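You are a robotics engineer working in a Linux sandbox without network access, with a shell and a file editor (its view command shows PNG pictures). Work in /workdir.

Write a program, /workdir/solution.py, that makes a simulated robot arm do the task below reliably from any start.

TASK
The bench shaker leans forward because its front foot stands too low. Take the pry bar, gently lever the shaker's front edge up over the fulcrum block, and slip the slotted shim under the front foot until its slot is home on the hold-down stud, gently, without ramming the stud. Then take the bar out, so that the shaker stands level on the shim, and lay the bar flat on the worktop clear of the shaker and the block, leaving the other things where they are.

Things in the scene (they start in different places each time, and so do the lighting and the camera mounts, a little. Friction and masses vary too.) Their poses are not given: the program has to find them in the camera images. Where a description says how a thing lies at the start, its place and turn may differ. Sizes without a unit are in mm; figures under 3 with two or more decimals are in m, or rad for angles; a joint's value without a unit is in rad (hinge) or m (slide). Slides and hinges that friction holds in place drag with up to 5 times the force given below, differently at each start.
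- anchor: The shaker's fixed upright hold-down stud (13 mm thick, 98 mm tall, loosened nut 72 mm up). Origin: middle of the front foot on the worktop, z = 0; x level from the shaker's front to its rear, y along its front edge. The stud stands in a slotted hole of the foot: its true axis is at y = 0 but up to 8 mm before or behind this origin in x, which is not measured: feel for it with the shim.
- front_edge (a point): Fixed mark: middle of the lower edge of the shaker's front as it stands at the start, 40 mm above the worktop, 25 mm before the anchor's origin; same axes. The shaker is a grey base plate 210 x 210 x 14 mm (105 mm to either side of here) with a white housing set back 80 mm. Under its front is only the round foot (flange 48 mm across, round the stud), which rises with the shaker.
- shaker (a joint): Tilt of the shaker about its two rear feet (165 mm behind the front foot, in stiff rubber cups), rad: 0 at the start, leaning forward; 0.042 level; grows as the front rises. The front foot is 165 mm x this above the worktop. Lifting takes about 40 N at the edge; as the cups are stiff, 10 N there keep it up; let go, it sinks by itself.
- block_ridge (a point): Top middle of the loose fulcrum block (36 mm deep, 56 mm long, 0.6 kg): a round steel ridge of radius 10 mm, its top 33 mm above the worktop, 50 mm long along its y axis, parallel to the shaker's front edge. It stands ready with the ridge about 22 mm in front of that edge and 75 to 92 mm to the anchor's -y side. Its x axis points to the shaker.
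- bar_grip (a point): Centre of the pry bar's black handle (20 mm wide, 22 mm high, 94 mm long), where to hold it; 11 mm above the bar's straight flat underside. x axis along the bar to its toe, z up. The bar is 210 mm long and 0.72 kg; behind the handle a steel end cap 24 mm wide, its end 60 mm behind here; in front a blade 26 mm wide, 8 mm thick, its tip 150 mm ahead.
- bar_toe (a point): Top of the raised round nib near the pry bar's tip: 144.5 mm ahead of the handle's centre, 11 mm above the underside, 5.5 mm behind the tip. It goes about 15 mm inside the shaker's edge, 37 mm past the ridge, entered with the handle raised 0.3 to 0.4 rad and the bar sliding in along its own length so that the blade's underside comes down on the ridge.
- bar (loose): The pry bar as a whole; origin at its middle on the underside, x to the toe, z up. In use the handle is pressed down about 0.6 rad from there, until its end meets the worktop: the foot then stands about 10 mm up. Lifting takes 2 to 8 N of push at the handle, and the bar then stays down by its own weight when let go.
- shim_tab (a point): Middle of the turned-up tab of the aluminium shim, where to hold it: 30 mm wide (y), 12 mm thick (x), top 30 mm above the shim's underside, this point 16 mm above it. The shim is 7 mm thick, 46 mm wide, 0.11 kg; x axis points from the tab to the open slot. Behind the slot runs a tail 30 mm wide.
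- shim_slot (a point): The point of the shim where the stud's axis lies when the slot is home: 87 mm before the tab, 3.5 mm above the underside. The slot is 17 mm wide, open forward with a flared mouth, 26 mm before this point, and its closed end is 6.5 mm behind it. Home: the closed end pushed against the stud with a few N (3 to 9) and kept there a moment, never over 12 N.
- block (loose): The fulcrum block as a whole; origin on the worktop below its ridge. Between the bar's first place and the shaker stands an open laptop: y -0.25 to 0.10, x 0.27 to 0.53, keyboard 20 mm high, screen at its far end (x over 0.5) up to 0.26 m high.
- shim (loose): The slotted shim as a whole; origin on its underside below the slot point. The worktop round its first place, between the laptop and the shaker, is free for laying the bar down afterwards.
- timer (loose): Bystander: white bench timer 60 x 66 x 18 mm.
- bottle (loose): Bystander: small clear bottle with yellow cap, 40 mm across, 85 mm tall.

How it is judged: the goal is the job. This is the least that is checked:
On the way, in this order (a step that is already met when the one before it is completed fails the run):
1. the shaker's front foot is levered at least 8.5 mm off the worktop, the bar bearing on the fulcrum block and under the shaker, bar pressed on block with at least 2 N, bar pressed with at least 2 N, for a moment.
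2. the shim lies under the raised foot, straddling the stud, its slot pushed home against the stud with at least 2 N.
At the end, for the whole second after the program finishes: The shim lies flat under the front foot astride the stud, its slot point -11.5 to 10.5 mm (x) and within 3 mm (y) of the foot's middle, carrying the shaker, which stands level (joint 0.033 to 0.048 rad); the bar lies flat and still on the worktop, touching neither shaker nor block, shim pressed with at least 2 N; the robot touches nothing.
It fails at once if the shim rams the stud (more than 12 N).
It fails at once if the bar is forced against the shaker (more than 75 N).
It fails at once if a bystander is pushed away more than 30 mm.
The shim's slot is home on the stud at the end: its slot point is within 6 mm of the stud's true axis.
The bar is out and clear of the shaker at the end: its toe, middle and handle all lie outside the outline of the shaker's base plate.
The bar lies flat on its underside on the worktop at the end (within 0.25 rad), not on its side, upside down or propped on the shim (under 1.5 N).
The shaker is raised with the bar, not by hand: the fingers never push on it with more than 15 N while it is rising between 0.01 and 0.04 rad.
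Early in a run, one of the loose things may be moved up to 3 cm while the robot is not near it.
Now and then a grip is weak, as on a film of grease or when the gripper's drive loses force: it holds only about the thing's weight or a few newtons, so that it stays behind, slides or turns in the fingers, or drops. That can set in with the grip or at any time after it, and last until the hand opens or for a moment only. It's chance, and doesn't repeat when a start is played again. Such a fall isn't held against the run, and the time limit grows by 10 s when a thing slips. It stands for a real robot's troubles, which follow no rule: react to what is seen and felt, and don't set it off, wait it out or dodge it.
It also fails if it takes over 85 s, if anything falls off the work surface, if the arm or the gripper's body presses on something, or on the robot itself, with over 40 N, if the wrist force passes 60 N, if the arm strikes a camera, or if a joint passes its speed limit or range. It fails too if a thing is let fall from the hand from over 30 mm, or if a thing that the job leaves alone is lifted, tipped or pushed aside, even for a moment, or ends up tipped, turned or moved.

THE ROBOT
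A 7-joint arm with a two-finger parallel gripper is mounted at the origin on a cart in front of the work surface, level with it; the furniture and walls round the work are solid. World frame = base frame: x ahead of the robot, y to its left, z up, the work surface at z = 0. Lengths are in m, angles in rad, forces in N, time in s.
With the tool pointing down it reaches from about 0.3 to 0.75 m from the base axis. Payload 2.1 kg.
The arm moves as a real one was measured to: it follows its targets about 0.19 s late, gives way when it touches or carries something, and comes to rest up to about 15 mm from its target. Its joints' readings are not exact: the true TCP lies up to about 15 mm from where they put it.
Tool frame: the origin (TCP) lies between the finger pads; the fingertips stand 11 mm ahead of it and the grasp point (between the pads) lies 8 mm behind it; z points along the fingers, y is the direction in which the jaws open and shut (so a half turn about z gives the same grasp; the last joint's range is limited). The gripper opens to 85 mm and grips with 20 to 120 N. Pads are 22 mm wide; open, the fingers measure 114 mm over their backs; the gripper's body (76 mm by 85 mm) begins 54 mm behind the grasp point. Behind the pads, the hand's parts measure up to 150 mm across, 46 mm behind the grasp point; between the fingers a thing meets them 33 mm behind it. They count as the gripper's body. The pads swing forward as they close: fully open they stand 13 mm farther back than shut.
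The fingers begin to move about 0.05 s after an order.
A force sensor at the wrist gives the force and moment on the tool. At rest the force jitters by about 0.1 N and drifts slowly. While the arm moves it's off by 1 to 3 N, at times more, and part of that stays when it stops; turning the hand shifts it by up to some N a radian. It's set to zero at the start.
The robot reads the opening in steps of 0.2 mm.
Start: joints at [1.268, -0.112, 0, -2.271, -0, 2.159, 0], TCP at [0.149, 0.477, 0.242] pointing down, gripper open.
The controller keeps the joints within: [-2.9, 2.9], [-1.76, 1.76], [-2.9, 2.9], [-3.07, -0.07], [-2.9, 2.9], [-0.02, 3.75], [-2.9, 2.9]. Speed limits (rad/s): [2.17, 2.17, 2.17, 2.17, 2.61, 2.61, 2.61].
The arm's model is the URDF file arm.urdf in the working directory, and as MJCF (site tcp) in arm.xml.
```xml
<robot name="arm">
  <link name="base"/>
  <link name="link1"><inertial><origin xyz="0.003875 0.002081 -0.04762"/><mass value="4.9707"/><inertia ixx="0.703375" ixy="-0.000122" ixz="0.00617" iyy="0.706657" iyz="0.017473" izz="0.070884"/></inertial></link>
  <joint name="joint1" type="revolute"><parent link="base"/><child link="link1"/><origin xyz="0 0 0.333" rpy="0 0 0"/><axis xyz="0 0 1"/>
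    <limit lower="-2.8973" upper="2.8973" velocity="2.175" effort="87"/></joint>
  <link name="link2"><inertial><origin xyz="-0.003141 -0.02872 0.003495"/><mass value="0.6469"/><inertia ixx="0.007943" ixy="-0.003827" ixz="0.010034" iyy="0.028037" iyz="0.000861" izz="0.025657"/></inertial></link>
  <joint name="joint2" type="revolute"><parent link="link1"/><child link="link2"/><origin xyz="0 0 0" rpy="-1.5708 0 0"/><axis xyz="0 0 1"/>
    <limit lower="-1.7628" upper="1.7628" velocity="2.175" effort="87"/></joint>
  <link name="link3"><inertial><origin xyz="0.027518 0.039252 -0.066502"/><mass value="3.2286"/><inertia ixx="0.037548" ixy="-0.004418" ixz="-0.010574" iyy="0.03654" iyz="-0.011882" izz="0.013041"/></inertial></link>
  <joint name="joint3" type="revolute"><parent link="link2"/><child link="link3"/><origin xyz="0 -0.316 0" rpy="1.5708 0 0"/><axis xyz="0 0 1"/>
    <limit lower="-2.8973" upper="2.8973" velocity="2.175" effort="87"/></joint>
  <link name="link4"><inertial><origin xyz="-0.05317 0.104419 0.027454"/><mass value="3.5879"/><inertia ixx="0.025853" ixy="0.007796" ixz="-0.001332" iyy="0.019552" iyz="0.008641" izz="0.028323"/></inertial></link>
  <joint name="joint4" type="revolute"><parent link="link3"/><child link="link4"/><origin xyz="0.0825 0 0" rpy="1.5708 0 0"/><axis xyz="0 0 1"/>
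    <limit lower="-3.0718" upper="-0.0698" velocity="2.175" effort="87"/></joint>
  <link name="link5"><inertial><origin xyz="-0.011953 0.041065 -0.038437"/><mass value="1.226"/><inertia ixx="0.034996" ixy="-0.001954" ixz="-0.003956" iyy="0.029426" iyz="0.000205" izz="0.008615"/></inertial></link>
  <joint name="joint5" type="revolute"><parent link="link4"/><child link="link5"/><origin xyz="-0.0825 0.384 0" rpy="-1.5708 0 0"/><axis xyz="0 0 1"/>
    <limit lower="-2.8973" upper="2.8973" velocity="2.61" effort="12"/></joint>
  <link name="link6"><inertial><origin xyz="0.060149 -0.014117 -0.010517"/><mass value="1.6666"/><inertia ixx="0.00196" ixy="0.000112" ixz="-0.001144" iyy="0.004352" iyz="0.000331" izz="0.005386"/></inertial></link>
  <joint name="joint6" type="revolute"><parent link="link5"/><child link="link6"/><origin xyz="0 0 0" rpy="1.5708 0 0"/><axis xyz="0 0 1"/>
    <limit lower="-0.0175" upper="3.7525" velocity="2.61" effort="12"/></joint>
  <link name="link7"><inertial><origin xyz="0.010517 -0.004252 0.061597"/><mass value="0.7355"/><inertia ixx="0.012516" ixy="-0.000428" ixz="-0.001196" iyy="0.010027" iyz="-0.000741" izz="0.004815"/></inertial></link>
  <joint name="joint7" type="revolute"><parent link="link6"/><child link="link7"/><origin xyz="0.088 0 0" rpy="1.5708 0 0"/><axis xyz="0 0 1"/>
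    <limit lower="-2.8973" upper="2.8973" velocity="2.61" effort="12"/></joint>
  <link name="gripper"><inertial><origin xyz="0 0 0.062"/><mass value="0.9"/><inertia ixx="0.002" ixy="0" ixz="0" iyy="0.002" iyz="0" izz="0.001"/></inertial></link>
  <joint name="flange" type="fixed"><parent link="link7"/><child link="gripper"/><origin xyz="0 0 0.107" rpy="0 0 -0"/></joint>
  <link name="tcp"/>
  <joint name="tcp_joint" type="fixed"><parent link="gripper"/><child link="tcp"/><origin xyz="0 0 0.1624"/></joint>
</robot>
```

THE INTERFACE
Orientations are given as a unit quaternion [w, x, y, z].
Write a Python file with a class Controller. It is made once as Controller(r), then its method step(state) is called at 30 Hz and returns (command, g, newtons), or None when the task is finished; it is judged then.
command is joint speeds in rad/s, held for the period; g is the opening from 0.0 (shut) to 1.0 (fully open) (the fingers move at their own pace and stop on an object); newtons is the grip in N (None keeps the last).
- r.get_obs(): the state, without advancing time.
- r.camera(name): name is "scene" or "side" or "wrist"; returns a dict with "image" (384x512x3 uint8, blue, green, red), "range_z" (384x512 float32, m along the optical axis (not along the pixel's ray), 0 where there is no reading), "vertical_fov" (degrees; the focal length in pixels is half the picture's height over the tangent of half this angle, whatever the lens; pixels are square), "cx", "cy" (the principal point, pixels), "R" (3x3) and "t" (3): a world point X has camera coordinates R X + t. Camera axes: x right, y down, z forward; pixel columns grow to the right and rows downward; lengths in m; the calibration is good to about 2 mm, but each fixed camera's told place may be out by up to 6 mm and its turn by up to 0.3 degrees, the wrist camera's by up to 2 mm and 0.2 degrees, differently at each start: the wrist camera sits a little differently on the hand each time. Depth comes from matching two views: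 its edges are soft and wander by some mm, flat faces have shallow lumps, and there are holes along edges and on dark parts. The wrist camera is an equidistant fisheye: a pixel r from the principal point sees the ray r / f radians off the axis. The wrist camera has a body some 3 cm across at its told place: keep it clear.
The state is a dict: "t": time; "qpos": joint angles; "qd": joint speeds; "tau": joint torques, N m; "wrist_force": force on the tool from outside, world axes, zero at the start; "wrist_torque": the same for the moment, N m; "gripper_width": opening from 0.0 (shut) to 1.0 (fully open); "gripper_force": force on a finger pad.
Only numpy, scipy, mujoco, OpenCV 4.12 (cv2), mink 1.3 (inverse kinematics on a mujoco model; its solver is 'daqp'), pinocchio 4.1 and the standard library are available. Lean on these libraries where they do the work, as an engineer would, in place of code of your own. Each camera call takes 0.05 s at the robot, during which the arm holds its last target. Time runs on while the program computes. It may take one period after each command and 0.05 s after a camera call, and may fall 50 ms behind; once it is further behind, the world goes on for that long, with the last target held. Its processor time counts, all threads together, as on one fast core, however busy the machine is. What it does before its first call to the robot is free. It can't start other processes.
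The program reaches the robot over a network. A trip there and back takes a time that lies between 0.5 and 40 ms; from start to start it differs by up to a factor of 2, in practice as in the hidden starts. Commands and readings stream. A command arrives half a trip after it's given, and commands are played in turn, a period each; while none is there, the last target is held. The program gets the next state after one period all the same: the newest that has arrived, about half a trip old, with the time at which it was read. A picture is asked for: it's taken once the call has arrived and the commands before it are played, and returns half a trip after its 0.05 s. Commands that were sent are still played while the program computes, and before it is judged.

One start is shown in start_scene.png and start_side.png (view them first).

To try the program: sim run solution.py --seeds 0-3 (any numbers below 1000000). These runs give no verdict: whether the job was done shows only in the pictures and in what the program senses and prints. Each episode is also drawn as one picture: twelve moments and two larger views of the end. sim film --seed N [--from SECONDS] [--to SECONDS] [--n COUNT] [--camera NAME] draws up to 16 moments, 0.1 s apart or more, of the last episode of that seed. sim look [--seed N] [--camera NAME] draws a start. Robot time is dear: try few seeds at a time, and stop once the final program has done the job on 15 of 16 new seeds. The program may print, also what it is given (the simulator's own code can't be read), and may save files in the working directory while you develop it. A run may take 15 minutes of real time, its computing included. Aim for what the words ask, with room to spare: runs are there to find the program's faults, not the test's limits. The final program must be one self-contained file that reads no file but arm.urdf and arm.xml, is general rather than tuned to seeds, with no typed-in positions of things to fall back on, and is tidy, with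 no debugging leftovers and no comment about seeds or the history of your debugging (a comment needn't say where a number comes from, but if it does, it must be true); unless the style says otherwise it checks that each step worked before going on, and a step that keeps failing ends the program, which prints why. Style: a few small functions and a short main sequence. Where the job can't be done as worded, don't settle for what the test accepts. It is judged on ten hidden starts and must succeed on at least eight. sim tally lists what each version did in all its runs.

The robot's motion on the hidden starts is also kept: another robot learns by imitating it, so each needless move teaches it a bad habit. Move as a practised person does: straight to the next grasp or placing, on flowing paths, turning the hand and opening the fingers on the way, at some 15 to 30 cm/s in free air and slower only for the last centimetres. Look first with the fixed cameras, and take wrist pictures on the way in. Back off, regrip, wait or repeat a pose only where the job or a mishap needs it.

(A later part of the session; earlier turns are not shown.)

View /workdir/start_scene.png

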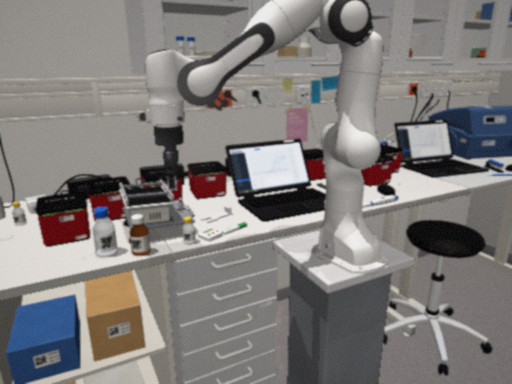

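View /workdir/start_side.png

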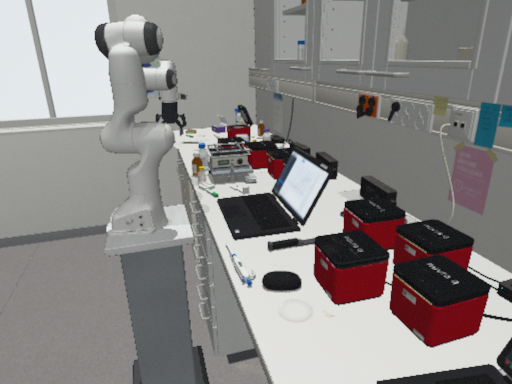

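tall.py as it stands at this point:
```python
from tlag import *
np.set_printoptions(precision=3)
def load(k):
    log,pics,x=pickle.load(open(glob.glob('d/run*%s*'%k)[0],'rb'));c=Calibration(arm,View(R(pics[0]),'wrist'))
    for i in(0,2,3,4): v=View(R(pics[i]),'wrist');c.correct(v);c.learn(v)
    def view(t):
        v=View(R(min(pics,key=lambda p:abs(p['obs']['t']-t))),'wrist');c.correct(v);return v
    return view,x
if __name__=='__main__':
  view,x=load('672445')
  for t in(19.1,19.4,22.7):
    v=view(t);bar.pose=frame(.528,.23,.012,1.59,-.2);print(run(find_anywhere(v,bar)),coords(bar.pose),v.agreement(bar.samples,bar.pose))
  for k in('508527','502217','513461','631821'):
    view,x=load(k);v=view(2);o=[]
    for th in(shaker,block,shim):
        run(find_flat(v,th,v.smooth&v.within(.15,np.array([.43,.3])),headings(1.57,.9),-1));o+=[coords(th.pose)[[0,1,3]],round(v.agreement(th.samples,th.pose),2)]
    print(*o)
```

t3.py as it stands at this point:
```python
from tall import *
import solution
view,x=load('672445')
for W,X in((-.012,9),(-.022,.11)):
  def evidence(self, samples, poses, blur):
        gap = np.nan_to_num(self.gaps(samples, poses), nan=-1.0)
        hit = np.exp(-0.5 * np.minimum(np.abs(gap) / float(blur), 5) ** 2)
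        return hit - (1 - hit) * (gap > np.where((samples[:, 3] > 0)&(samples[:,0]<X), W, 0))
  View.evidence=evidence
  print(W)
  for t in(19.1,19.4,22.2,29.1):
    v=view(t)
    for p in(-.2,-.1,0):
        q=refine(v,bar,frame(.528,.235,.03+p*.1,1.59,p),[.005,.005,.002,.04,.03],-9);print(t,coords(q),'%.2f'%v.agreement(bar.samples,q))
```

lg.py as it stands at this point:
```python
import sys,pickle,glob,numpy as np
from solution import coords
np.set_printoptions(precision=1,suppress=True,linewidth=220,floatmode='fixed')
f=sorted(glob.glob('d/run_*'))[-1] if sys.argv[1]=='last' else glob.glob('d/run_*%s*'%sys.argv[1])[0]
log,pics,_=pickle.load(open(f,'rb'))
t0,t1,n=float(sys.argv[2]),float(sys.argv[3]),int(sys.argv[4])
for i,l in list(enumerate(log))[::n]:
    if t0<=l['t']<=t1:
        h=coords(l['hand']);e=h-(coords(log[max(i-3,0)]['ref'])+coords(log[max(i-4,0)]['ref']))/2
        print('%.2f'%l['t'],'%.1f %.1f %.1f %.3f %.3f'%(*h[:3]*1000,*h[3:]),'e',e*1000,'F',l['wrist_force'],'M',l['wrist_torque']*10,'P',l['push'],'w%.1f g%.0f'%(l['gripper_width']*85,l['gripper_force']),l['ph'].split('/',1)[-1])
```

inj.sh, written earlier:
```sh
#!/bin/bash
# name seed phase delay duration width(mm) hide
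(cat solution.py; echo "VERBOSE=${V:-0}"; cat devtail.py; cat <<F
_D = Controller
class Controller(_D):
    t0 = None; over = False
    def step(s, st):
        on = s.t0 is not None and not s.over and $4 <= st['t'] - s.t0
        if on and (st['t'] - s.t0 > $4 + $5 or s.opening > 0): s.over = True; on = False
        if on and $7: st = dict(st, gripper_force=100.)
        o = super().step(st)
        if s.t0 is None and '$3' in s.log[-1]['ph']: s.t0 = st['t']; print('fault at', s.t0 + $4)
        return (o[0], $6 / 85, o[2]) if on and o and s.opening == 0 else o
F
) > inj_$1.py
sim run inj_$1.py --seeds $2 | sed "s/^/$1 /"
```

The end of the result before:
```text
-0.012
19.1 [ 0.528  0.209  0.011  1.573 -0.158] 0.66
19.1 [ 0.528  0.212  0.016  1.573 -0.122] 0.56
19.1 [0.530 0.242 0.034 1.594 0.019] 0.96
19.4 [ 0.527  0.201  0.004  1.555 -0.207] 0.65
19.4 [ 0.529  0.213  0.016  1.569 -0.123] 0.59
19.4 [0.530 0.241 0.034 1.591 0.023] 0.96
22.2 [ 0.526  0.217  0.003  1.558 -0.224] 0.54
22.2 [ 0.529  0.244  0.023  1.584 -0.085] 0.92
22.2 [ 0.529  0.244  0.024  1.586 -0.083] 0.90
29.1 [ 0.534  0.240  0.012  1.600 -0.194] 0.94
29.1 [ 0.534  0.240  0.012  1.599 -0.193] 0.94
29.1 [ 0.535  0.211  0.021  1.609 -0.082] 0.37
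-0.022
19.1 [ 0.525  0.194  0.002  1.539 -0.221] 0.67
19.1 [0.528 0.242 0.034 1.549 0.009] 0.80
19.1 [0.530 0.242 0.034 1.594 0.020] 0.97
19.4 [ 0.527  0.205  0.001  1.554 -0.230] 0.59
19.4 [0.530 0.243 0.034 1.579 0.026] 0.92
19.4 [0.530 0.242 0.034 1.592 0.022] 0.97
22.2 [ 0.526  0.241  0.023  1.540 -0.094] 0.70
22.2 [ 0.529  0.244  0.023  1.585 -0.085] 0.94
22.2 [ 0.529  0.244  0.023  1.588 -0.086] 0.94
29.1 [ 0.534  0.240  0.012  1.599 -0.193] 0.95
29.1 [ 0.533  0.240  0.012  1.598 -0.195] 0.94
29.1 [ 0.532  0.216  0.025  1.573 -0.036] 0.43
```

```bash
cd /workdir && sed -i 's/samples\[:, 3\] > 0, -0.022, 0/samples[:, 3] > 0, -0.012, 0/' solution.py && python tall.py && cat > t3.py <<'E'
from tall import *
view,x=load('672445')
rng=np.random.default_rng(1)
for t in(19.1,19.4,22.2,29.1):
    v=view(t);o=[]
    for i in range(25):
        bar.pose=frame(.53+rng.normal()*.005,.242+rng.normal()*.015,.02+rng.normal()*.01,1.59+rng.normal()*.03,rng.uniform(-.25,.2))
        ok=run(find_anywhere(v,bar));o.append(np.r_[ok,coords(bar.pose),v.agreement(bar.samples,bar.pose)])
    o=np.array(o);print(t,o.min(0),o.max(0))
E
python t3.py
```

```text
True [0.530 0.242 0.034 1.593 0.021] 0.96686816
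True [0.530 0.241 0.034 1.593 0.023] 0.94890356
True [ 0.529  0.245  0.024  1.590 -0.086] 0.9195352
[0.426 0.345 1.587] 0.8 [0.509 0.303 1.591] 0.82 [0.306 0.373 1.932] 0.88
[0.439 0.403 1.553] 0.86 [0.513 0.358 1.563] 0.8 [0.355 0.276 1.961] 0.95
[0.422 0.382 1.533] 0.83 [0.506 0.335 1.572] 0.82 [0.364 0.275 1.825] 0.94
[0.428 0.353 1.555] 0.8 [0.502 0.304 1.526] 0.82 [0.392 0.258 1.653] 0.96
19.1 [1.000 0.530 0.242 0.034 1.593 0.020 0.958] [1.000 0.530 0.242 0.034 1.597 0.021 0.967]
19.4 [1.000 0.529 0.241 0.034 1.576 0.023 0.866] [1.000 0.530 0.242 0.035 1.593 0.030 0.966]
22.2 [ 1.000  0.529  0.244  0.023  1.582 -0.089  0.840] [ 1.000  0.530  0.246  0.024  1.585 -0.083  0.922]
29.1 [ 1.000  0.533  0.240  0.012  1.579 -0.198  0.911] [ 1.000  0.534  0.240  0.013  1.608 -0.192  0.963]
```

```bash
cd /workdir && (./inj.sh A 7 carry_bar 1.8 0.25 24 1 > A.txt & ./inj.sh C 9 press_handle 0.6 9 20.3 1 > C.txt & ./inj.sh E 12 push_shim_home 1.0 9 31 1 > E.txt & ./inj.sh F 14 withdraw_toe 1.0 0.25 24 1 > F.txt & wait); cat A.txt C.txt E.txt F.txt
```

```text
A seed 7: ran (34.53 s)
A   peaks (forces smoothed over 0.04 s; joint_speed as a share of its limit): {'wrist_N': 8.62, 'joint_speed': 0.6}
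A   printed:
A     fault at 7.4582999999999995
A     6.2 s, raise_shaker: the grip is weak
A     The foot is up 10.5 mm.
A       route [-0.0724  0.0282  0.4435] [-0.0572  0.0141  0.2218] [-0.042  0.    -0.   ] 0.0 room 0.0304
A     The slot point is 1.1 mm past the stud and -1.2 mm aside.
A       place [-0.164 -0.058 -0.8  ] room 0.0284
A     The shaker's tilt is 0.040 rad.
A     Done: the shaker stands level on the shim and the bar is laid down.
A     /workdir/d/run_1799227077082.pkl cal [  0.    3.9   1.8 -11.   25.5  -2.7   1.3  -0.4  -0.4   0.7   0.6  -1.5  -0.3  -8.9]
A     stud [ 0.4257  0.3633  0.      1.5473 -0.    ] gap 0.019050470378348693
A seed 7 drawn, picture: /workdir/pics/film_35_7.png
A 1 run
C seed 9: ran (40.83 s, 0.07 s of it while the program computed)
C   peaks (forces smoothed over 0.04 s; joint_speed as a share of its limit): {'wrist_N': 8.62, 'joint_speed': 0.77}
C   printed:
C     6.7 s, raise_shaker: the grip is weak
C     fault at 15.9583
C     The foot is up 0.3 mm.
C     18.2 s, raise_shaker: the foot is not high enough
C     The foot is up 9.7 mm.
C       route [-0.1094  0.0131 -0.0242] [-0.0757  0.0065 -0.0121] [-0.042  0.    -0.   ] 0.0 room 0.0240
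C     The slot point is 2.1 mm past the stud and -1.7 mm aside.
C       place [-0.17  -0.058  1.1  ] room 0.0252
C     The shaker's tilt is 0.038 rad.
C     Done: the shaker stands level on the shim and the bar is laid down.
C     /workdir/d/run_1799227096108.pkl cal [  0.    3.8   1.2 -15.4  25.5   1.7  -1.2  -0.2  -0.2   0.3  -2.9  -1.7  -0.4  -3.8]
C     stud [ 0.4514  0.3886  0.      1.6067 -0.    ] gap 0.019973031550325447
C seed 9 drawn, picture: /workdir/pics/film_36_9.png
C 1 run
E seed 12: ran (36.92 s)
E   peaks (forces smoothed over 0.04 s; joint_speed as a share of its limit): {'wrist_N': 8.94, 'joint_speed': 0.66}
E   printed:
E     The foot is up 10.6 mm.
E       route [-0.147   0.0471  0.1454] [-0.0945  0.0236  0.0727] [-0.042  0.    -0.   ] 0.0 room 0.0260
E     fault at 19.8333
E     22.7 s, seat_shim: the stud was not felt
E       route [-0.0192 -0.0004 -0.002 ] [-0.0192 -0.0004 -0.002 ] [-0.0192  0.     -0.002 ] 0.0 room 0.0260
E     The slot point is 0.7 mm past the stud and -1.6 mm aside.
E       place [-0.17  -0.058 -0.7  ] room 0.0240
E     The shaker's tilt is 0.040 rad.
E     Done: the shaker stands level on the shim and the bar is laid down.
E     /workdir/d/run_1799227065973.pkl cal [  0.    4.2   0.7 -16.7  25.4   3.4   0.   -0.3  -0.2   0.4  -0.4   0.2   0.1  -2.6]
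E     stud [ 0.4271  0.4224  0.      1.551  -0.    ] gap 0.021750716188822815
E seed 12 drawn, picture: /workdir/pics/film_37_12.png
E 1 run
F seed 14: ran (34.51 s)
F   peaks (forces smoothed over 0.04 s; joint_speed as a share of its limit): {'wrist_N': 11.04, 'joint_speed': 0.78}
F   printed:
F     The foot is up 9.7 mm.
F       route [-0.0804  0.044   0.2518] [-0.0612  0.022   0.1259] [-0.042  0.    -0.   ] 0.0 room 0.0240
F     The slot point is 1.8 mm past the stud and -1.8 mm aside.
F       place [-0.164 -0.046  1.2  ] room 0.0248
F     fault at 24.3583
F     24.8 s, lay_bar_down: the bar slipped out of the fingers
F       place [-0.164 -0.046  1.2  ] room 0.0248
F     The shaker's tilt is 0.037 rad.
F     Done: the shaker stands level on the shim and the bar is laid down.
F     /workdir/d/run_1799227067187.pkl cal [  0.    2.4   2.3 -17.7  25.7   2.3  -1.7  -0.1  -0.2   0.4  -1.7   0.6   0.2  -3.6]
F     stud [ 0.4216  0.3351  0.      1.603  -0.    ] gap 0.019780780620192583
F seed 14 drawn, picture: /workdir/pics/film_34_14.png
F 1 run
```

View /workdir/pics/film_34_14.png

```bash
cd /workdir && python lg.py 077082 19.5 25 2 | cut -c1-200; ./inj.sh A 15 carry_bar 1.8 0.25 24 1
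```

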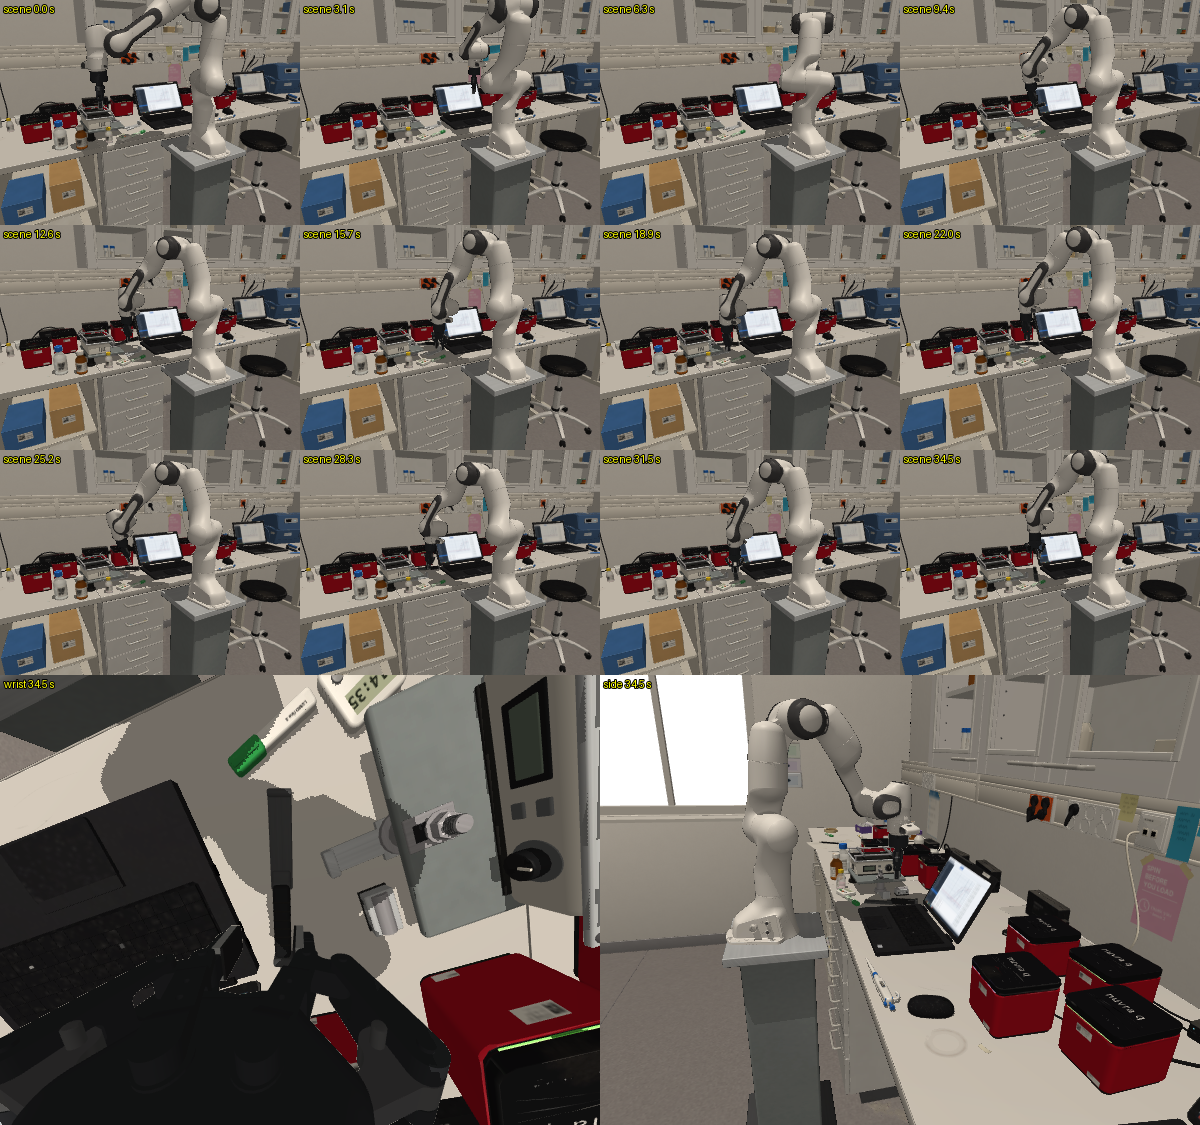

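```text
19.52 409.9 201.4 61.1 1.985 0.004 e [ 0.4 -4.2 -0.3 -3.0  4.4] F [-0.7 -0.1 -1.2] M [ 1.1  1.2 -0.1] P [-0.0 -0.0 -0.0] w49.9 g0 reach_for/find_anywhere/search
19.58 410.6 202.4 61.4 1.983 0.003 e [ 1.1 -3.2  0.4 -5.1  2.7] F [-0.1 -0.9  0.2] M [ 0.7  1.2 -0.1] P [-0.0 -0.0 -0.0] w49.9 g0 reach_for/find_anywhere/search
19.65 410.9 204.0 62.0 1.983 0.001 e [ 1.4 -1.6  1.0 -4.9  1.1] F [-0.6 -0.1  0.1] M [1.3 1.2 0.0] P [-0.0 -0.0 -0.0] w49.9 g0 reach_for/find_anywhere/search
19.72 410.7 205.4 62.3 1.984 0.000 e [ 1.2 -0.2  1.3 -3.8  0.0] F [-0.1 -0.5 -0.0] M [ 1.2  1.3 -0.1] P [-0.0 -0.0 -0.0] w49.9 g0 reach_for/find_anywhere/search
19.78 410.4 206.2 62.3 1.985 -0.001 e [ 0.9  0.6  1.3 -2.9 -0.6] F [-0.4 -0.5 -0.3] M [ 1.3  1.3 -0.0] P [-0.0 -0.0 -0.0] w49.9 g0 shim_route/shim_route
19.85 410.2 206.5 62.2 1.985 -0.001 e [ 0.6  0.9  1.2 -2.3 -0.7] F [-0.2 -0.3 -0.2] M [ 1.2  1.3 -0.0] P [-0.0 -0.0 -0.0] w49.9 g0 shim_route/shim_route
19.92 410.1 206.6 61.9 1.985 -0.001 e [ 0.1  0.8  1.3 -2.3 -0.7] F [-0.9 -0.4  0.0] M [ 0.8  1.8 -0.0] P [-0.0 -0.0 -0.0] w49.9 g0 shim_route/shim_route
19.98 411.3 207.1 60.7 1.986 -0.001 e [-1.1  0.6  1.8 -2.0 -0.8] F [-1.8 -0.7  0.7] M [ 0.8  2.6 -0.0] P [-0.0 -0.0 -0.0] w49.9 g0 shim_route/shim_route
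20.05 415.6 208.4 57.8 1.987 -0.001 e [-1.7  0.5  2.5 -1.9 -0.9] F [-1.2 -0.1  1.0] M [ 0.9  2.4 -0.1] P [-0.0 -0.0 -0.0] w49.9 g0 shim_route/shim_route
20.12 422.5 210.2 52.9 1.988 -0.001 e [-0.9  0.4  2.8 -2.0 -1.0] F [-1.0  1.2  1.4] M [ 1.2  1.2 -0.1] P [-0.0 -0.0 -0.0] w49.9 g0 shim_route/shim_route
20.18 429.1 211.7 46.8 1.988 0.000 e [ 0.8  0.4  2.5 -1.9 -0.6] F [2.1 0.9 0.5] M [ 1.5 -0.3  0.0] P [-0.0 -0.0 -0.0] w49.9 g0 grasp/run
20.25 432.6 212.2 40.5 1.989 0.000 e [ 1.9  0.2  1.8 -2.0 -0.4] F [1.2 0.8 0.2] M [ 1.4 -0.1 -0.0] P [-0.0 -0.0 -0.0] w49.9 g0 grasp/run
20.32 433.0 212.0 34.5 1.989 0.001 e [ 1.8 -0.2  1.3 -2.0 -0.2] F [-0.8  0.3 -0.0] M [ 1.1  0.7 -0.1] P [-0.0 -0.0 -0.0] w49.9 g0 grasp/run
20.38 432.5 211.7 28.8 1.989 0.001 e [ 1.2 -0.4  1.0 -1.8 -0.1] F [-0.3 -0.0 -0.2] M [ 1.1  1.3 -0.1] P [-0.0 -0.0 -0.0] w49.9 g0 grasp/run
20.45 432.1 211.5 23.4 1.989 0.001 e [ 0.8 -0.6  0.8 -1.7 -0.1] F [-0.7 -0.7 -0.4] M [ 1.1  1.2 -0.0] P [-0.0 -0.0 -0.0] w49.9 g0 grasp/run
20.52 431.9 211.4 19.0 1.989 0.001 e [ 0.6 -0.7  0.3 -1.6 -0.1] F [-0.7 -0.7 -0.5] M [ 1.1  1.2 -0.0] P [-0.0 -0.0 -0.0] w49.9 g0 grasp/run
20.58 431.8 211.4 16.4 1.989 0.001 e [ 0.5 -0.7 -0.0 -1.5 -0.1] F [-0.5 -0.7 -0.7] M [ 1.2  1.2 -0.1] P [-0.0 -0.0 -0.0] w49.9 g0 grasp/run
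20.65 431.8 211.5 15.6 1.989 0.001 e [ 0.5 -0.7  0.1 -1.4 -0.1] F [-0.3 -0.4 -0.3] M [ 1.0  1.2 -0.1] P [-0.0 -0.0 -0.0] w49.9 g0 grasp/wait
20.72 432.0 211.8 15.8 1.990 0.001 e [ 0.7 -0.4  0.3 -1.1 -0.1] F [-0.6 -0.5 -0.0] M [ 1.0  1.1 -0.1] P [-0.0 -0.0 -0.0] w46.5 g0 grasp/wait
20.78 432.1 212.1 15.9 1.990 0.001 e [ 0.8 -0.1  0.4 -0.6 -0.2] F [-0.4 -0.5  0.3] M [ 1.2  1.0 -0.2] P [-0.0 -0.0 -0.0] w36.7 g0 grasp/wait
20.85 432.3 212.3 16.3 1.991 0.001 e [ 1.1  0.2  0.9 -0.2 -0.2] F [-0.5 -0.5  0.8] M [ 0.1  3.4 -0.3] P [-0.0 -0.0 -0.5] w27.8 g91 line_up_shim/run
20.98 432.5 212.6 16.3 1.991 0.001 e [ 1.2  0.4  0.9  0.2 -0.2] F [-0.9 -0.8  1.4] M [ 0.0  3.3 -0.0] P [-0.0 -0.0 -1.1] w27.8 g100 line_up_shim/run
21.05 432.5 212.6 16.4 1.991 0.001 e [ 1.2  0.4  0.9  1.3 -0.2] F [-0.6 -0.6  1.6] M [0.7 2.0 0.0] P [-0.0 -0.0 -1.3] w27.8 g100 line_up_shim/run
21.12 432.6 212.7 16.4 1.985 0.001 e [ 1.0  0.0  0.9  4.0 -0.1] F [-0.8 -0.8  1.5] M [-0.3  2.4  0.3] P [-0.0 -0.0 -1.4] w27.8 g100 line_up_shim/run
21.18 432.6 213.3 16.4 1.964 0.001 e [ 0.4 -0.6  0.8  6.0  0.2] F [ 0.0 -0.7  1.1] M [-0.0  1.5  0.4] P [-0.0 -0.0 -1.5] w27.8 g100 line_up_shim/run
21.25 432.6 214.8 16.4 1.922 -0.000 e [ 0.0 -1.0  0.6  5.1  0.1] F [ 0.2 -0.5  0.7] M [0.0 1.3 0.3] P [-0.0 -0.0 -1.5] w27.8 g100 line_up_shim/run
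21.32 432.4 217.3 16.4 1.867 -0.001 e [-0.3 -1.0  0.4  1.7 -0.0] F [-0.4 -1.0  0.5] M [ 0.1  1.0 -0.0] P [-0.0 -0.0 -1.5] w27.8 g100 line_up_shim/run
21.38 432.1 220.1 16.4 1.812 -0.001 e [-0.6 -0.7  0.2 -2.4  0.1] F [-0.3 -0.1  1.1] M [ 0.1  1.0 -0.1] P [-0.0 -0.0 -1.5] w27.8 g100 line_up_shim/run
21.45 431.9 222.7 16.4 1.762 -0.001 e [-0.6 -0.4  0.1 -4.8  0.3] F [-0.2 -0.5  1.7] M [ 0.2  0.7 -0.1] P [-0.0 -0.0 -1.5] w27.8 g100 line_up_shim/run
21.52 431.4 225.0 16.4 1.719 -0.001 e [-0.5 -0.3  0.1 -5.6  0.3] F [-0.4 -0.7  1.3] M [ 0.1  0.5 -0.0] P [-0.0 -0.0 -1.5] w27.8 g100 line_up_shim/run
21.58 430.5 227.1 16.4 1.678 -0.001 e [-0.3 -0.3  0.1 -5.5  0.4] F [-0.1 -0.9 -0.1] M [-0.3  0.6 -0.1] P [-0.0 -0.0 -1.5] w27.8 g100 line_up_shim/run
21.65 429.4 229.1 16.4 1.638 -0.001 e [-0.3 -0.4  0.1 -5.8  0.5] F [-0.1 -0.5  0.4] M [-0.0  0.5 -0.1] P [-0.0 -0.0 -1.5] w27.8 g100 line_up_shim/run
21.72 428.4 231.2 16.4 1.602 -0.001 e [-0.5 -0.5  0.1 -7.4  0.6] F [-0.7 -1.8  0.5] M [ 0.0  0.8 -0.3] P [-0.0 -0.0 -1.5] w27.8 g100 line_up_shim/run
21.85 427.8 234.2 16.4 1.566 -0.001 e [ -0.7   0.8   0.1 -20.0   0.7] F [-0.4 -0.7  1.6] M [ 0.0  0.7 -0.1] P [-0.0 -0.0 -1.5] w27.8 g100 push_shim_home/wait
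21.92 427.8 234.8 16.4 1.563 -0.001 e [ -0.6   0.2   0.1 -12.8   0.8] F [-0.3 -0.7  1.1] M [-0.0  1.0 -0.1] P [-0.0 -0.0 -1.5] w27.8 g100 push_shim_home/wait
21.98 427.9 235.1 16.4 1.563 -0.001 e [ -0.4  -0.5   0.1 -10.3   0.8] F [ 0.0 -0.9  0.7] M [-0.4  0.7 -0.2] P [-0.0 -0.0 -1.5] w27.8 g100 push_shim_home/wait
22.05 427.9 235.6 16.4 1.563 -0.001 e [-0.4 -1.1  0.0 -9.4  0.8] F [-0.2 -1.6  1.2] M [-0.6  0.8 -0.1] P [-0.0 -0.0 -1.5] w27.8 g100 push_shim_home/run
22.12 428.2 236.5 16.4 1.566 -0.001 e [-0.5 -1.5  0.0 -7.1  1.0] F [-0.2 -1.6  0.8] M [-0.4  0.9 -0.1] P [-0.0 -0.0 -1.5] w27.8 g100 push_shim_home/run
22.18 428.6 238.0 16.4 1.568 -0.000 e [-0.4 -1.6  0.0 -4.5  1.2] F [-0.7 -1.1  0.9] M [-0.2  0.7 -0.2] P [-0.0 -0.0 -1.5] w27.8 g100 push_shim_home/run
22.25 428.7 239.7 16.4 1.569 -0.000 e [-0.3 -1.5 -0.0 -2.9  1.1] F [ 0.1 -1.1  1.1] M [-0.1  0.3 -0.1] P [-0.0 -0.0 -1.5] w27.8 g100 push_shim_home/run
22.32 428.7 241.5 16.4 1.570 -0.000 e [-0.3 -1.3 -0.0 -2.0  1.0] F [-0.2 -1.1  1.3] M [-0.0  0.4 -0.1] P [-0.0 -0.0 -1.5] w27.8 g100 push_shim_home/run
22.38 428.5 243.3 16.4 1.570 -0.000 e [-0.3 -1.1 -0.0 -1.4  1.0] F [-0.6 -1.2  1.0] M [-0.2  0.5 -0.1] P [-0.0 -0.0 -1.5] w27.8 g100 push_shim_home/run
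22.45 428.4 245.1 16.4 1.570 -0.000 e [-0.3 -1.0 -0.1 -1.1  0.9] F [ 0.2 -1.0  0.8] M [ 0.0  0.4 -0.2] P [-0.0 -0.0 -1.5] w27.8 g100 push_shim_home/run
22.52 428.2 246.8 16.4 1.570 0.000 e [-0.3 -1.0 -0.1 -0.9  0.9] F [-0.4 -1.0  1.3] M [-0.0  0.5 -0.2] P [-0.0 -0.0 -1.5] w27.8 g100 push_shim_home/run
22.58 428.1 248.4 16.4 1.570 0.000 e [-0.3 -0.9 -0.1 -0.7  0.9] F [-0.3 -0.7  1.0] M [ 0.1  0.4 -0.2] P [-0.0 -0.0 -1.5] w27.8 g100 push_shim_home/run
22.65 428.0 250.1 16.4 1.570 0.000 e [-0.3 -0.9 -0.1 -0.7  0.8] F [ 0.1 -0.7  0.8] M [ 0.2  0.4 -0.1] P [-0.0 -0.0 -1.5] w27.8 g100 push_shim_home/run
22.72 427.9 251.7 16.4 1.570 0.000 e [-0.3 -0.9 -0.1 -0.7  0.8] F [ 0.0 -1.1  0.6] M [ 0.0  0.5 -0.1] P [-0.0 -0.0 -1.5] w27.8 g100 push_shim_home/run
22.78 427.7 253.3 16.4 1.570 0.000 e [-0.3 -0.9 -0.1 -0.6  0.8] F [ 0.1 -0.6  0.6] M [ 0.1  0.5 -0.2] P [-0.0 -0.0 -1.5] w27.8 g100 push_shim_home/run
22.85 427.7 254.9 16.4 1.569 0.001 e [-0.3 -0.9 -0.1 -0.6  0.8] F [-0.5 -0.3  0.8] M [ 0.4  0.5 -0.2] P [-0.0 -0.0 -1.5] w27.8 g100 push_shim_home/run
22.92 427.7 256.3 16.4 1.569 0.001 e [-0.4 -0.8 -0.1 -0.6  0.8] F [-0.6 -0.7  1.3] M [ 0.3  0.8 -0.2] P [-0.0 -0.0 -1.5] w27.8 g99 push_shim_home/run
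22.98 428.0 257.5 16.4 1.569 0.001 e [-0.5 -0.8 -0.1 -0.4  0.8] F [-1.2 -1.6  1.4] M [-0.5  1.6  0.3] P [-0.0 -0.0 -1.5] w27.8 g100 push_shim_home/run
23.05 428.0 258.1 16.5 1.571 0.002 e [-0.9 -1.4 -0.1  1.1  2.0] F [-1.5 -2.3  1.4] M [-2.9  2.4  0.8] P [-0.0 -0.0 -1.5] w27.8 g100 push_shim_home/run
23.12 427.8 258.6 16.5 1.572 0.003 e [-1.3 -2.4 -0.1  2.0  3.0] F [-1.4 -2.7  1.7] M [-4.0  2.5  0.9] P [-0.0 -0.0 -1.5] w27.8 g100 push_shim_home/run
23.18 427.4 259.3 16.5 1.572 0.004 e [-1.6 -3.3 -0.1  2.5  3.9] F [-1.4 -2.6  2.1] M [-3.9  3.1  1.3] P [-0.0 -0.0 -1.5] w27.8 g100 push_shim_home/run
23.25 426.7 260.3 16.5 1.573 0.004 e [-2.0 -4.0 -0.0  3.1  4.3] F [-1.6 -2.4  1.9] M [-2.5  3.8  1.1] P [-0.0 -0.0 -1.5] w27.8 g100 push_shim_home/run
23.32 426.2 262.0 16.6 1.573 0.004 e [-2.3 -4.0 -0.0  3.7  4.3] F [-1.9 -1.9  0.3] M [-0.6  3.7  1.0] P [-0.0 -0.0 -1.5] w27.8 g100 push_shim_home/run
23.38 426.0 264.2 16.5 1.574 0.004 e [-2.6 -3.3 -0.0  3.9  3.9] F [-2.3 -1.0  0.8] M [0.3 3.7 0.8] P [-0.0 -0.0 -1.5] w27.8 g100 push_shim_home/run
23.45 426.2 266.5 16.5 1.574 0.004 e [-2.8 -2.3 -0.1  4.6  3.6] F [-2.2 -1.0  1.1] M [0.1 4.9 1.4] P [-0.0 -0.0 -1.5] w27.8 g100 push_shim_home/run
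23.52 426.4 268.1 16.5 1.576 0.004 e [-3.1 -1.7 -0.0  5.9  3.8] F [-2.0 -1.4  1.3] M [0.2 5.3 1.5] P [-0.0 -0.0 -1.5] w27.8 g100 push_shim_home/run
23.58 426.5 269.3 16.5 1.576 0.004 e [-3.4 -1.3 -0.0  6.6  4.0] F [-2.0 -1.3  1.6] M [0.2 4.7 1.3] P [-0.0 -0.0 -1.5] w27.8 g100 push_shim_home/run
23.65 426.4 270.1 16.5 1.576 0.004 e [-3.4 -1.2 -0.0  6.5  3.9] F [-1.9 -1.7  1.5] M [0.3 4.3 1.2] P [-0.0 -0.0 -1.5] w27.8 g100 push_shim_home/run
23.72 426.4 270.9 16.5 1.576 0.004 e [-3.3 -1.2 -0.0  6.3  3.7] F [-1.8 -1.6  1.6] M [-0.0  4.5  1.3] P [-0.0 -0.0 -1.5] w27.8 g100 push_shim_home/run
23.78 426.4 271.5 16.5 1.576 0.004 e [-3.3 -1.3 -0.0  6.2  3.7] F [-1.7 -1.5  1.4] M [-0.1  4.7  1.4] P [-0.0 -0.0 -1.5] w27.8 g100 push_shim_home/run
23.85 426.5 272.2 16.5 1.576 0.004 e [-3.2 -1.4 -0.0  6.1  3.7] F [-1.9 -1.4  1.4] M [-0.0  5.1  1.3] P [-0.0 -0.0 -1.5] w27.8 g100 push_shim_home/run
23.92 426.5 272.6 16.5 1.576 0.004 e [-3.1 -1.7 -0.0  6.2  4.1] F [-2.4 -1.5  1.4] M [-0.1  5.8  1.5] P [-0.0 -0.0 -1.5] w27.8 g100 push_shim_home/run
23.98 426.5 272.8 16.5 1.576 0.005 e [-3.1 -2.1 -0.0  6.3  5.0] F [-2.5 -1.6  1.5] M [-0.1  6.1  1.7] P [-0.0 -0.0 -1.5] w27.8 g100 push_shim_home/run
24.05 426.5 273.2 16.5 1.576 0.005 e [-3.0 -2.5 -0.0  5.9  5.1] F [-2.6 -1.7  1.4] M [-0.1  6.0  1.5] P [-0.0 -0.0 -1.5] w27.8 g100 push_shim_home/run
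24.12 426.5 273.9 16.5 1.575 0.005 e [-3.0 -2.5 -0.0  5.3  4.8] F [-2.2 -1.7  1.8] M [0.0 5.7 1.5] P [-0.0 -0.0 -1.5] w27.8 g100 push_shim_home/run
24.18 426.4 274.7 16.5 1.575 0.005 e [-3.0 -2.4 -0.0  5.0  4.5] F [-1.9 -1.6  2.0] M [0.1 5.6 1.7] P [-0.0 -0.0 -1.5] w27.8 g100 push_shim_home/run
24.25 426.4 275.6 16.5 1.574 0.004 e [-3.0 -2.3 -0.0  4.7  4.3] F [-2.4 -1.5  1.9] M [-0.1  5.8  1.6] P [-0.0 -0.0 -1.5] w27.8 g100 push_shim_home/run
24.32 426.4 276.4 16.5 1.574 0.004 e [-2.9 -2.2 -0.0  4.6  4.2] F [-2.4 -1.4  2.5] M [-0.1  5.9  1.5] P [-0.0 -0.0 -1.5] w27.8 g100 push_shim_home/run
24.38 426.4 277.2 16.5 1.574 0.004 e [-2.9 -2.2 -0.0  4.4  4.2] F [-2.5 -1.9  1.6] M [-0.1  5.9  1.5] P [-0.0 -0.0 -1.5] w27.8 g100 push_shim_home/run
24.45 426.4 277.5 16.6 1.574 0.005 e [-2.9 -2.6 -0.0  3.9  4.6] F [-2.3 -3.5  1.7] M [-4.6  4.7  1.7] P [ 0.0  0.1 -1.5] w27.8 g100 push_shim_home
24.52 426.4 277.5 16.5 1.573 0.005 e [-2.8 -3.3 -0.0  3.5  4.9] F [-2.3 -4.0  2.2] M [-5.2  4.9  1.8] P [ 0.0  0.5 -1.5] w27.8 g100 push_shim_home
24.58 426.4 277.5 16.6 1.573 0.005 e [-2.8 -3.5  0.0  3.4  5.1] F [-2.4 -3.8  1.8] M [-5.2  5.2  1.8] P [ 0.0  1.0 -1.5] w27.8 g100 push_shim_home
24.65 426.4 277.5 16.6 1.573 0.005 e [-2.8 -3.5  0.0  3.4  5.1] F [-2.4 -3.6  2.0] M [-5.0  5.2  1.8] P [ 0.0  1.5 -1.5] w27.8 g100 push_shim_home
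24.72 426.4 277.5 16.6 1.573 0.005 e [-2.8 -3.5  0.0  3.3  5.1] F [-2.9 -3.6  1.9] M [-4.3  6.3  1.9] P [ 0.0  2.1 -1.5] w27.8 g100 push_shim_home
24.78 426.4 277.5 16.6 1.573 0.005 e [-2.8 -3.5  0.0  3.3  5.0] F [-3.2 -3.8  2.0] M [-5.4  6.9  1.9] P [ 0.1  2.6 -1.5] w27.8 g100 push_shim_home
24.85 426.5 277.5 16.6 1.573 0.005 e [-2.7 -3.5  0.0  3.3  5.0] F [-3.3 -4.0  1.9] M [-6.0  7.5  2.1] P [ 0.1  3.2 -1.5] w27.8 g100 push_shim_home
24.92 426.5 277.5 16.6 1.573 0.005 e [-2.7 -3.4  0.1  3.3  5.0] F [-3.3 -4.5  1.9] M [-6.9  8.1  2.2] P [ 0.1  3.7 -1.5] w27.8 g100 push_shim_home
24.98 426.5 277.6 16.6 1.573 0.005 e [-2.7 -3.4  0.1  3.3  4.9] F [-3.6 -4.8  1.8] M [-7.9  8.6  2.3] P [ 0.1  4.1 -1.5] w27.8 g100 push_shim_home
A seed 15: ran (35.07 s, 0.05 s of it while the program computed)
A   peaks (forces smoothed over 0.04 s; joint_speed as a share of its limit): {'wrist_N': 8.63, 'joint_speed': 0.66}
A   printed:
A     fault at 7.8
A     6.7 s, raise_shaker: the grip is weak
A     The foot is up 10.9 mm.
A       route [-0.141   0.0341  0.2688] [-0.0915  0.0171  0.1344] [-0.042  0.    -0.   ] 0.0 room 0.0228
A     The slot point is 2.6 mm past the stud and -1.8 mm aside.
A       place [-0.182 -0.058 -0.7  ] room 0.0248
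A     The shaker's tilt is 0.040 rad.
A     Done: the shaker stands level on the shim and the bar is laid down.
A     /workdir/d/run_1799227192993.pkl cal [  0.    4.8   1.8 -13.9  25.1   1.2   0.9  -0.3  -0.3   0.4   2.   -0.    0.1  -4.9]
A     stud [ 0.4271  0.4027  0.      1.5323 -0.    ] gap 0.021487093442825532
A seed 15 drawn, picture: /workdir/pics/film_38_15.png
A 1 run
```

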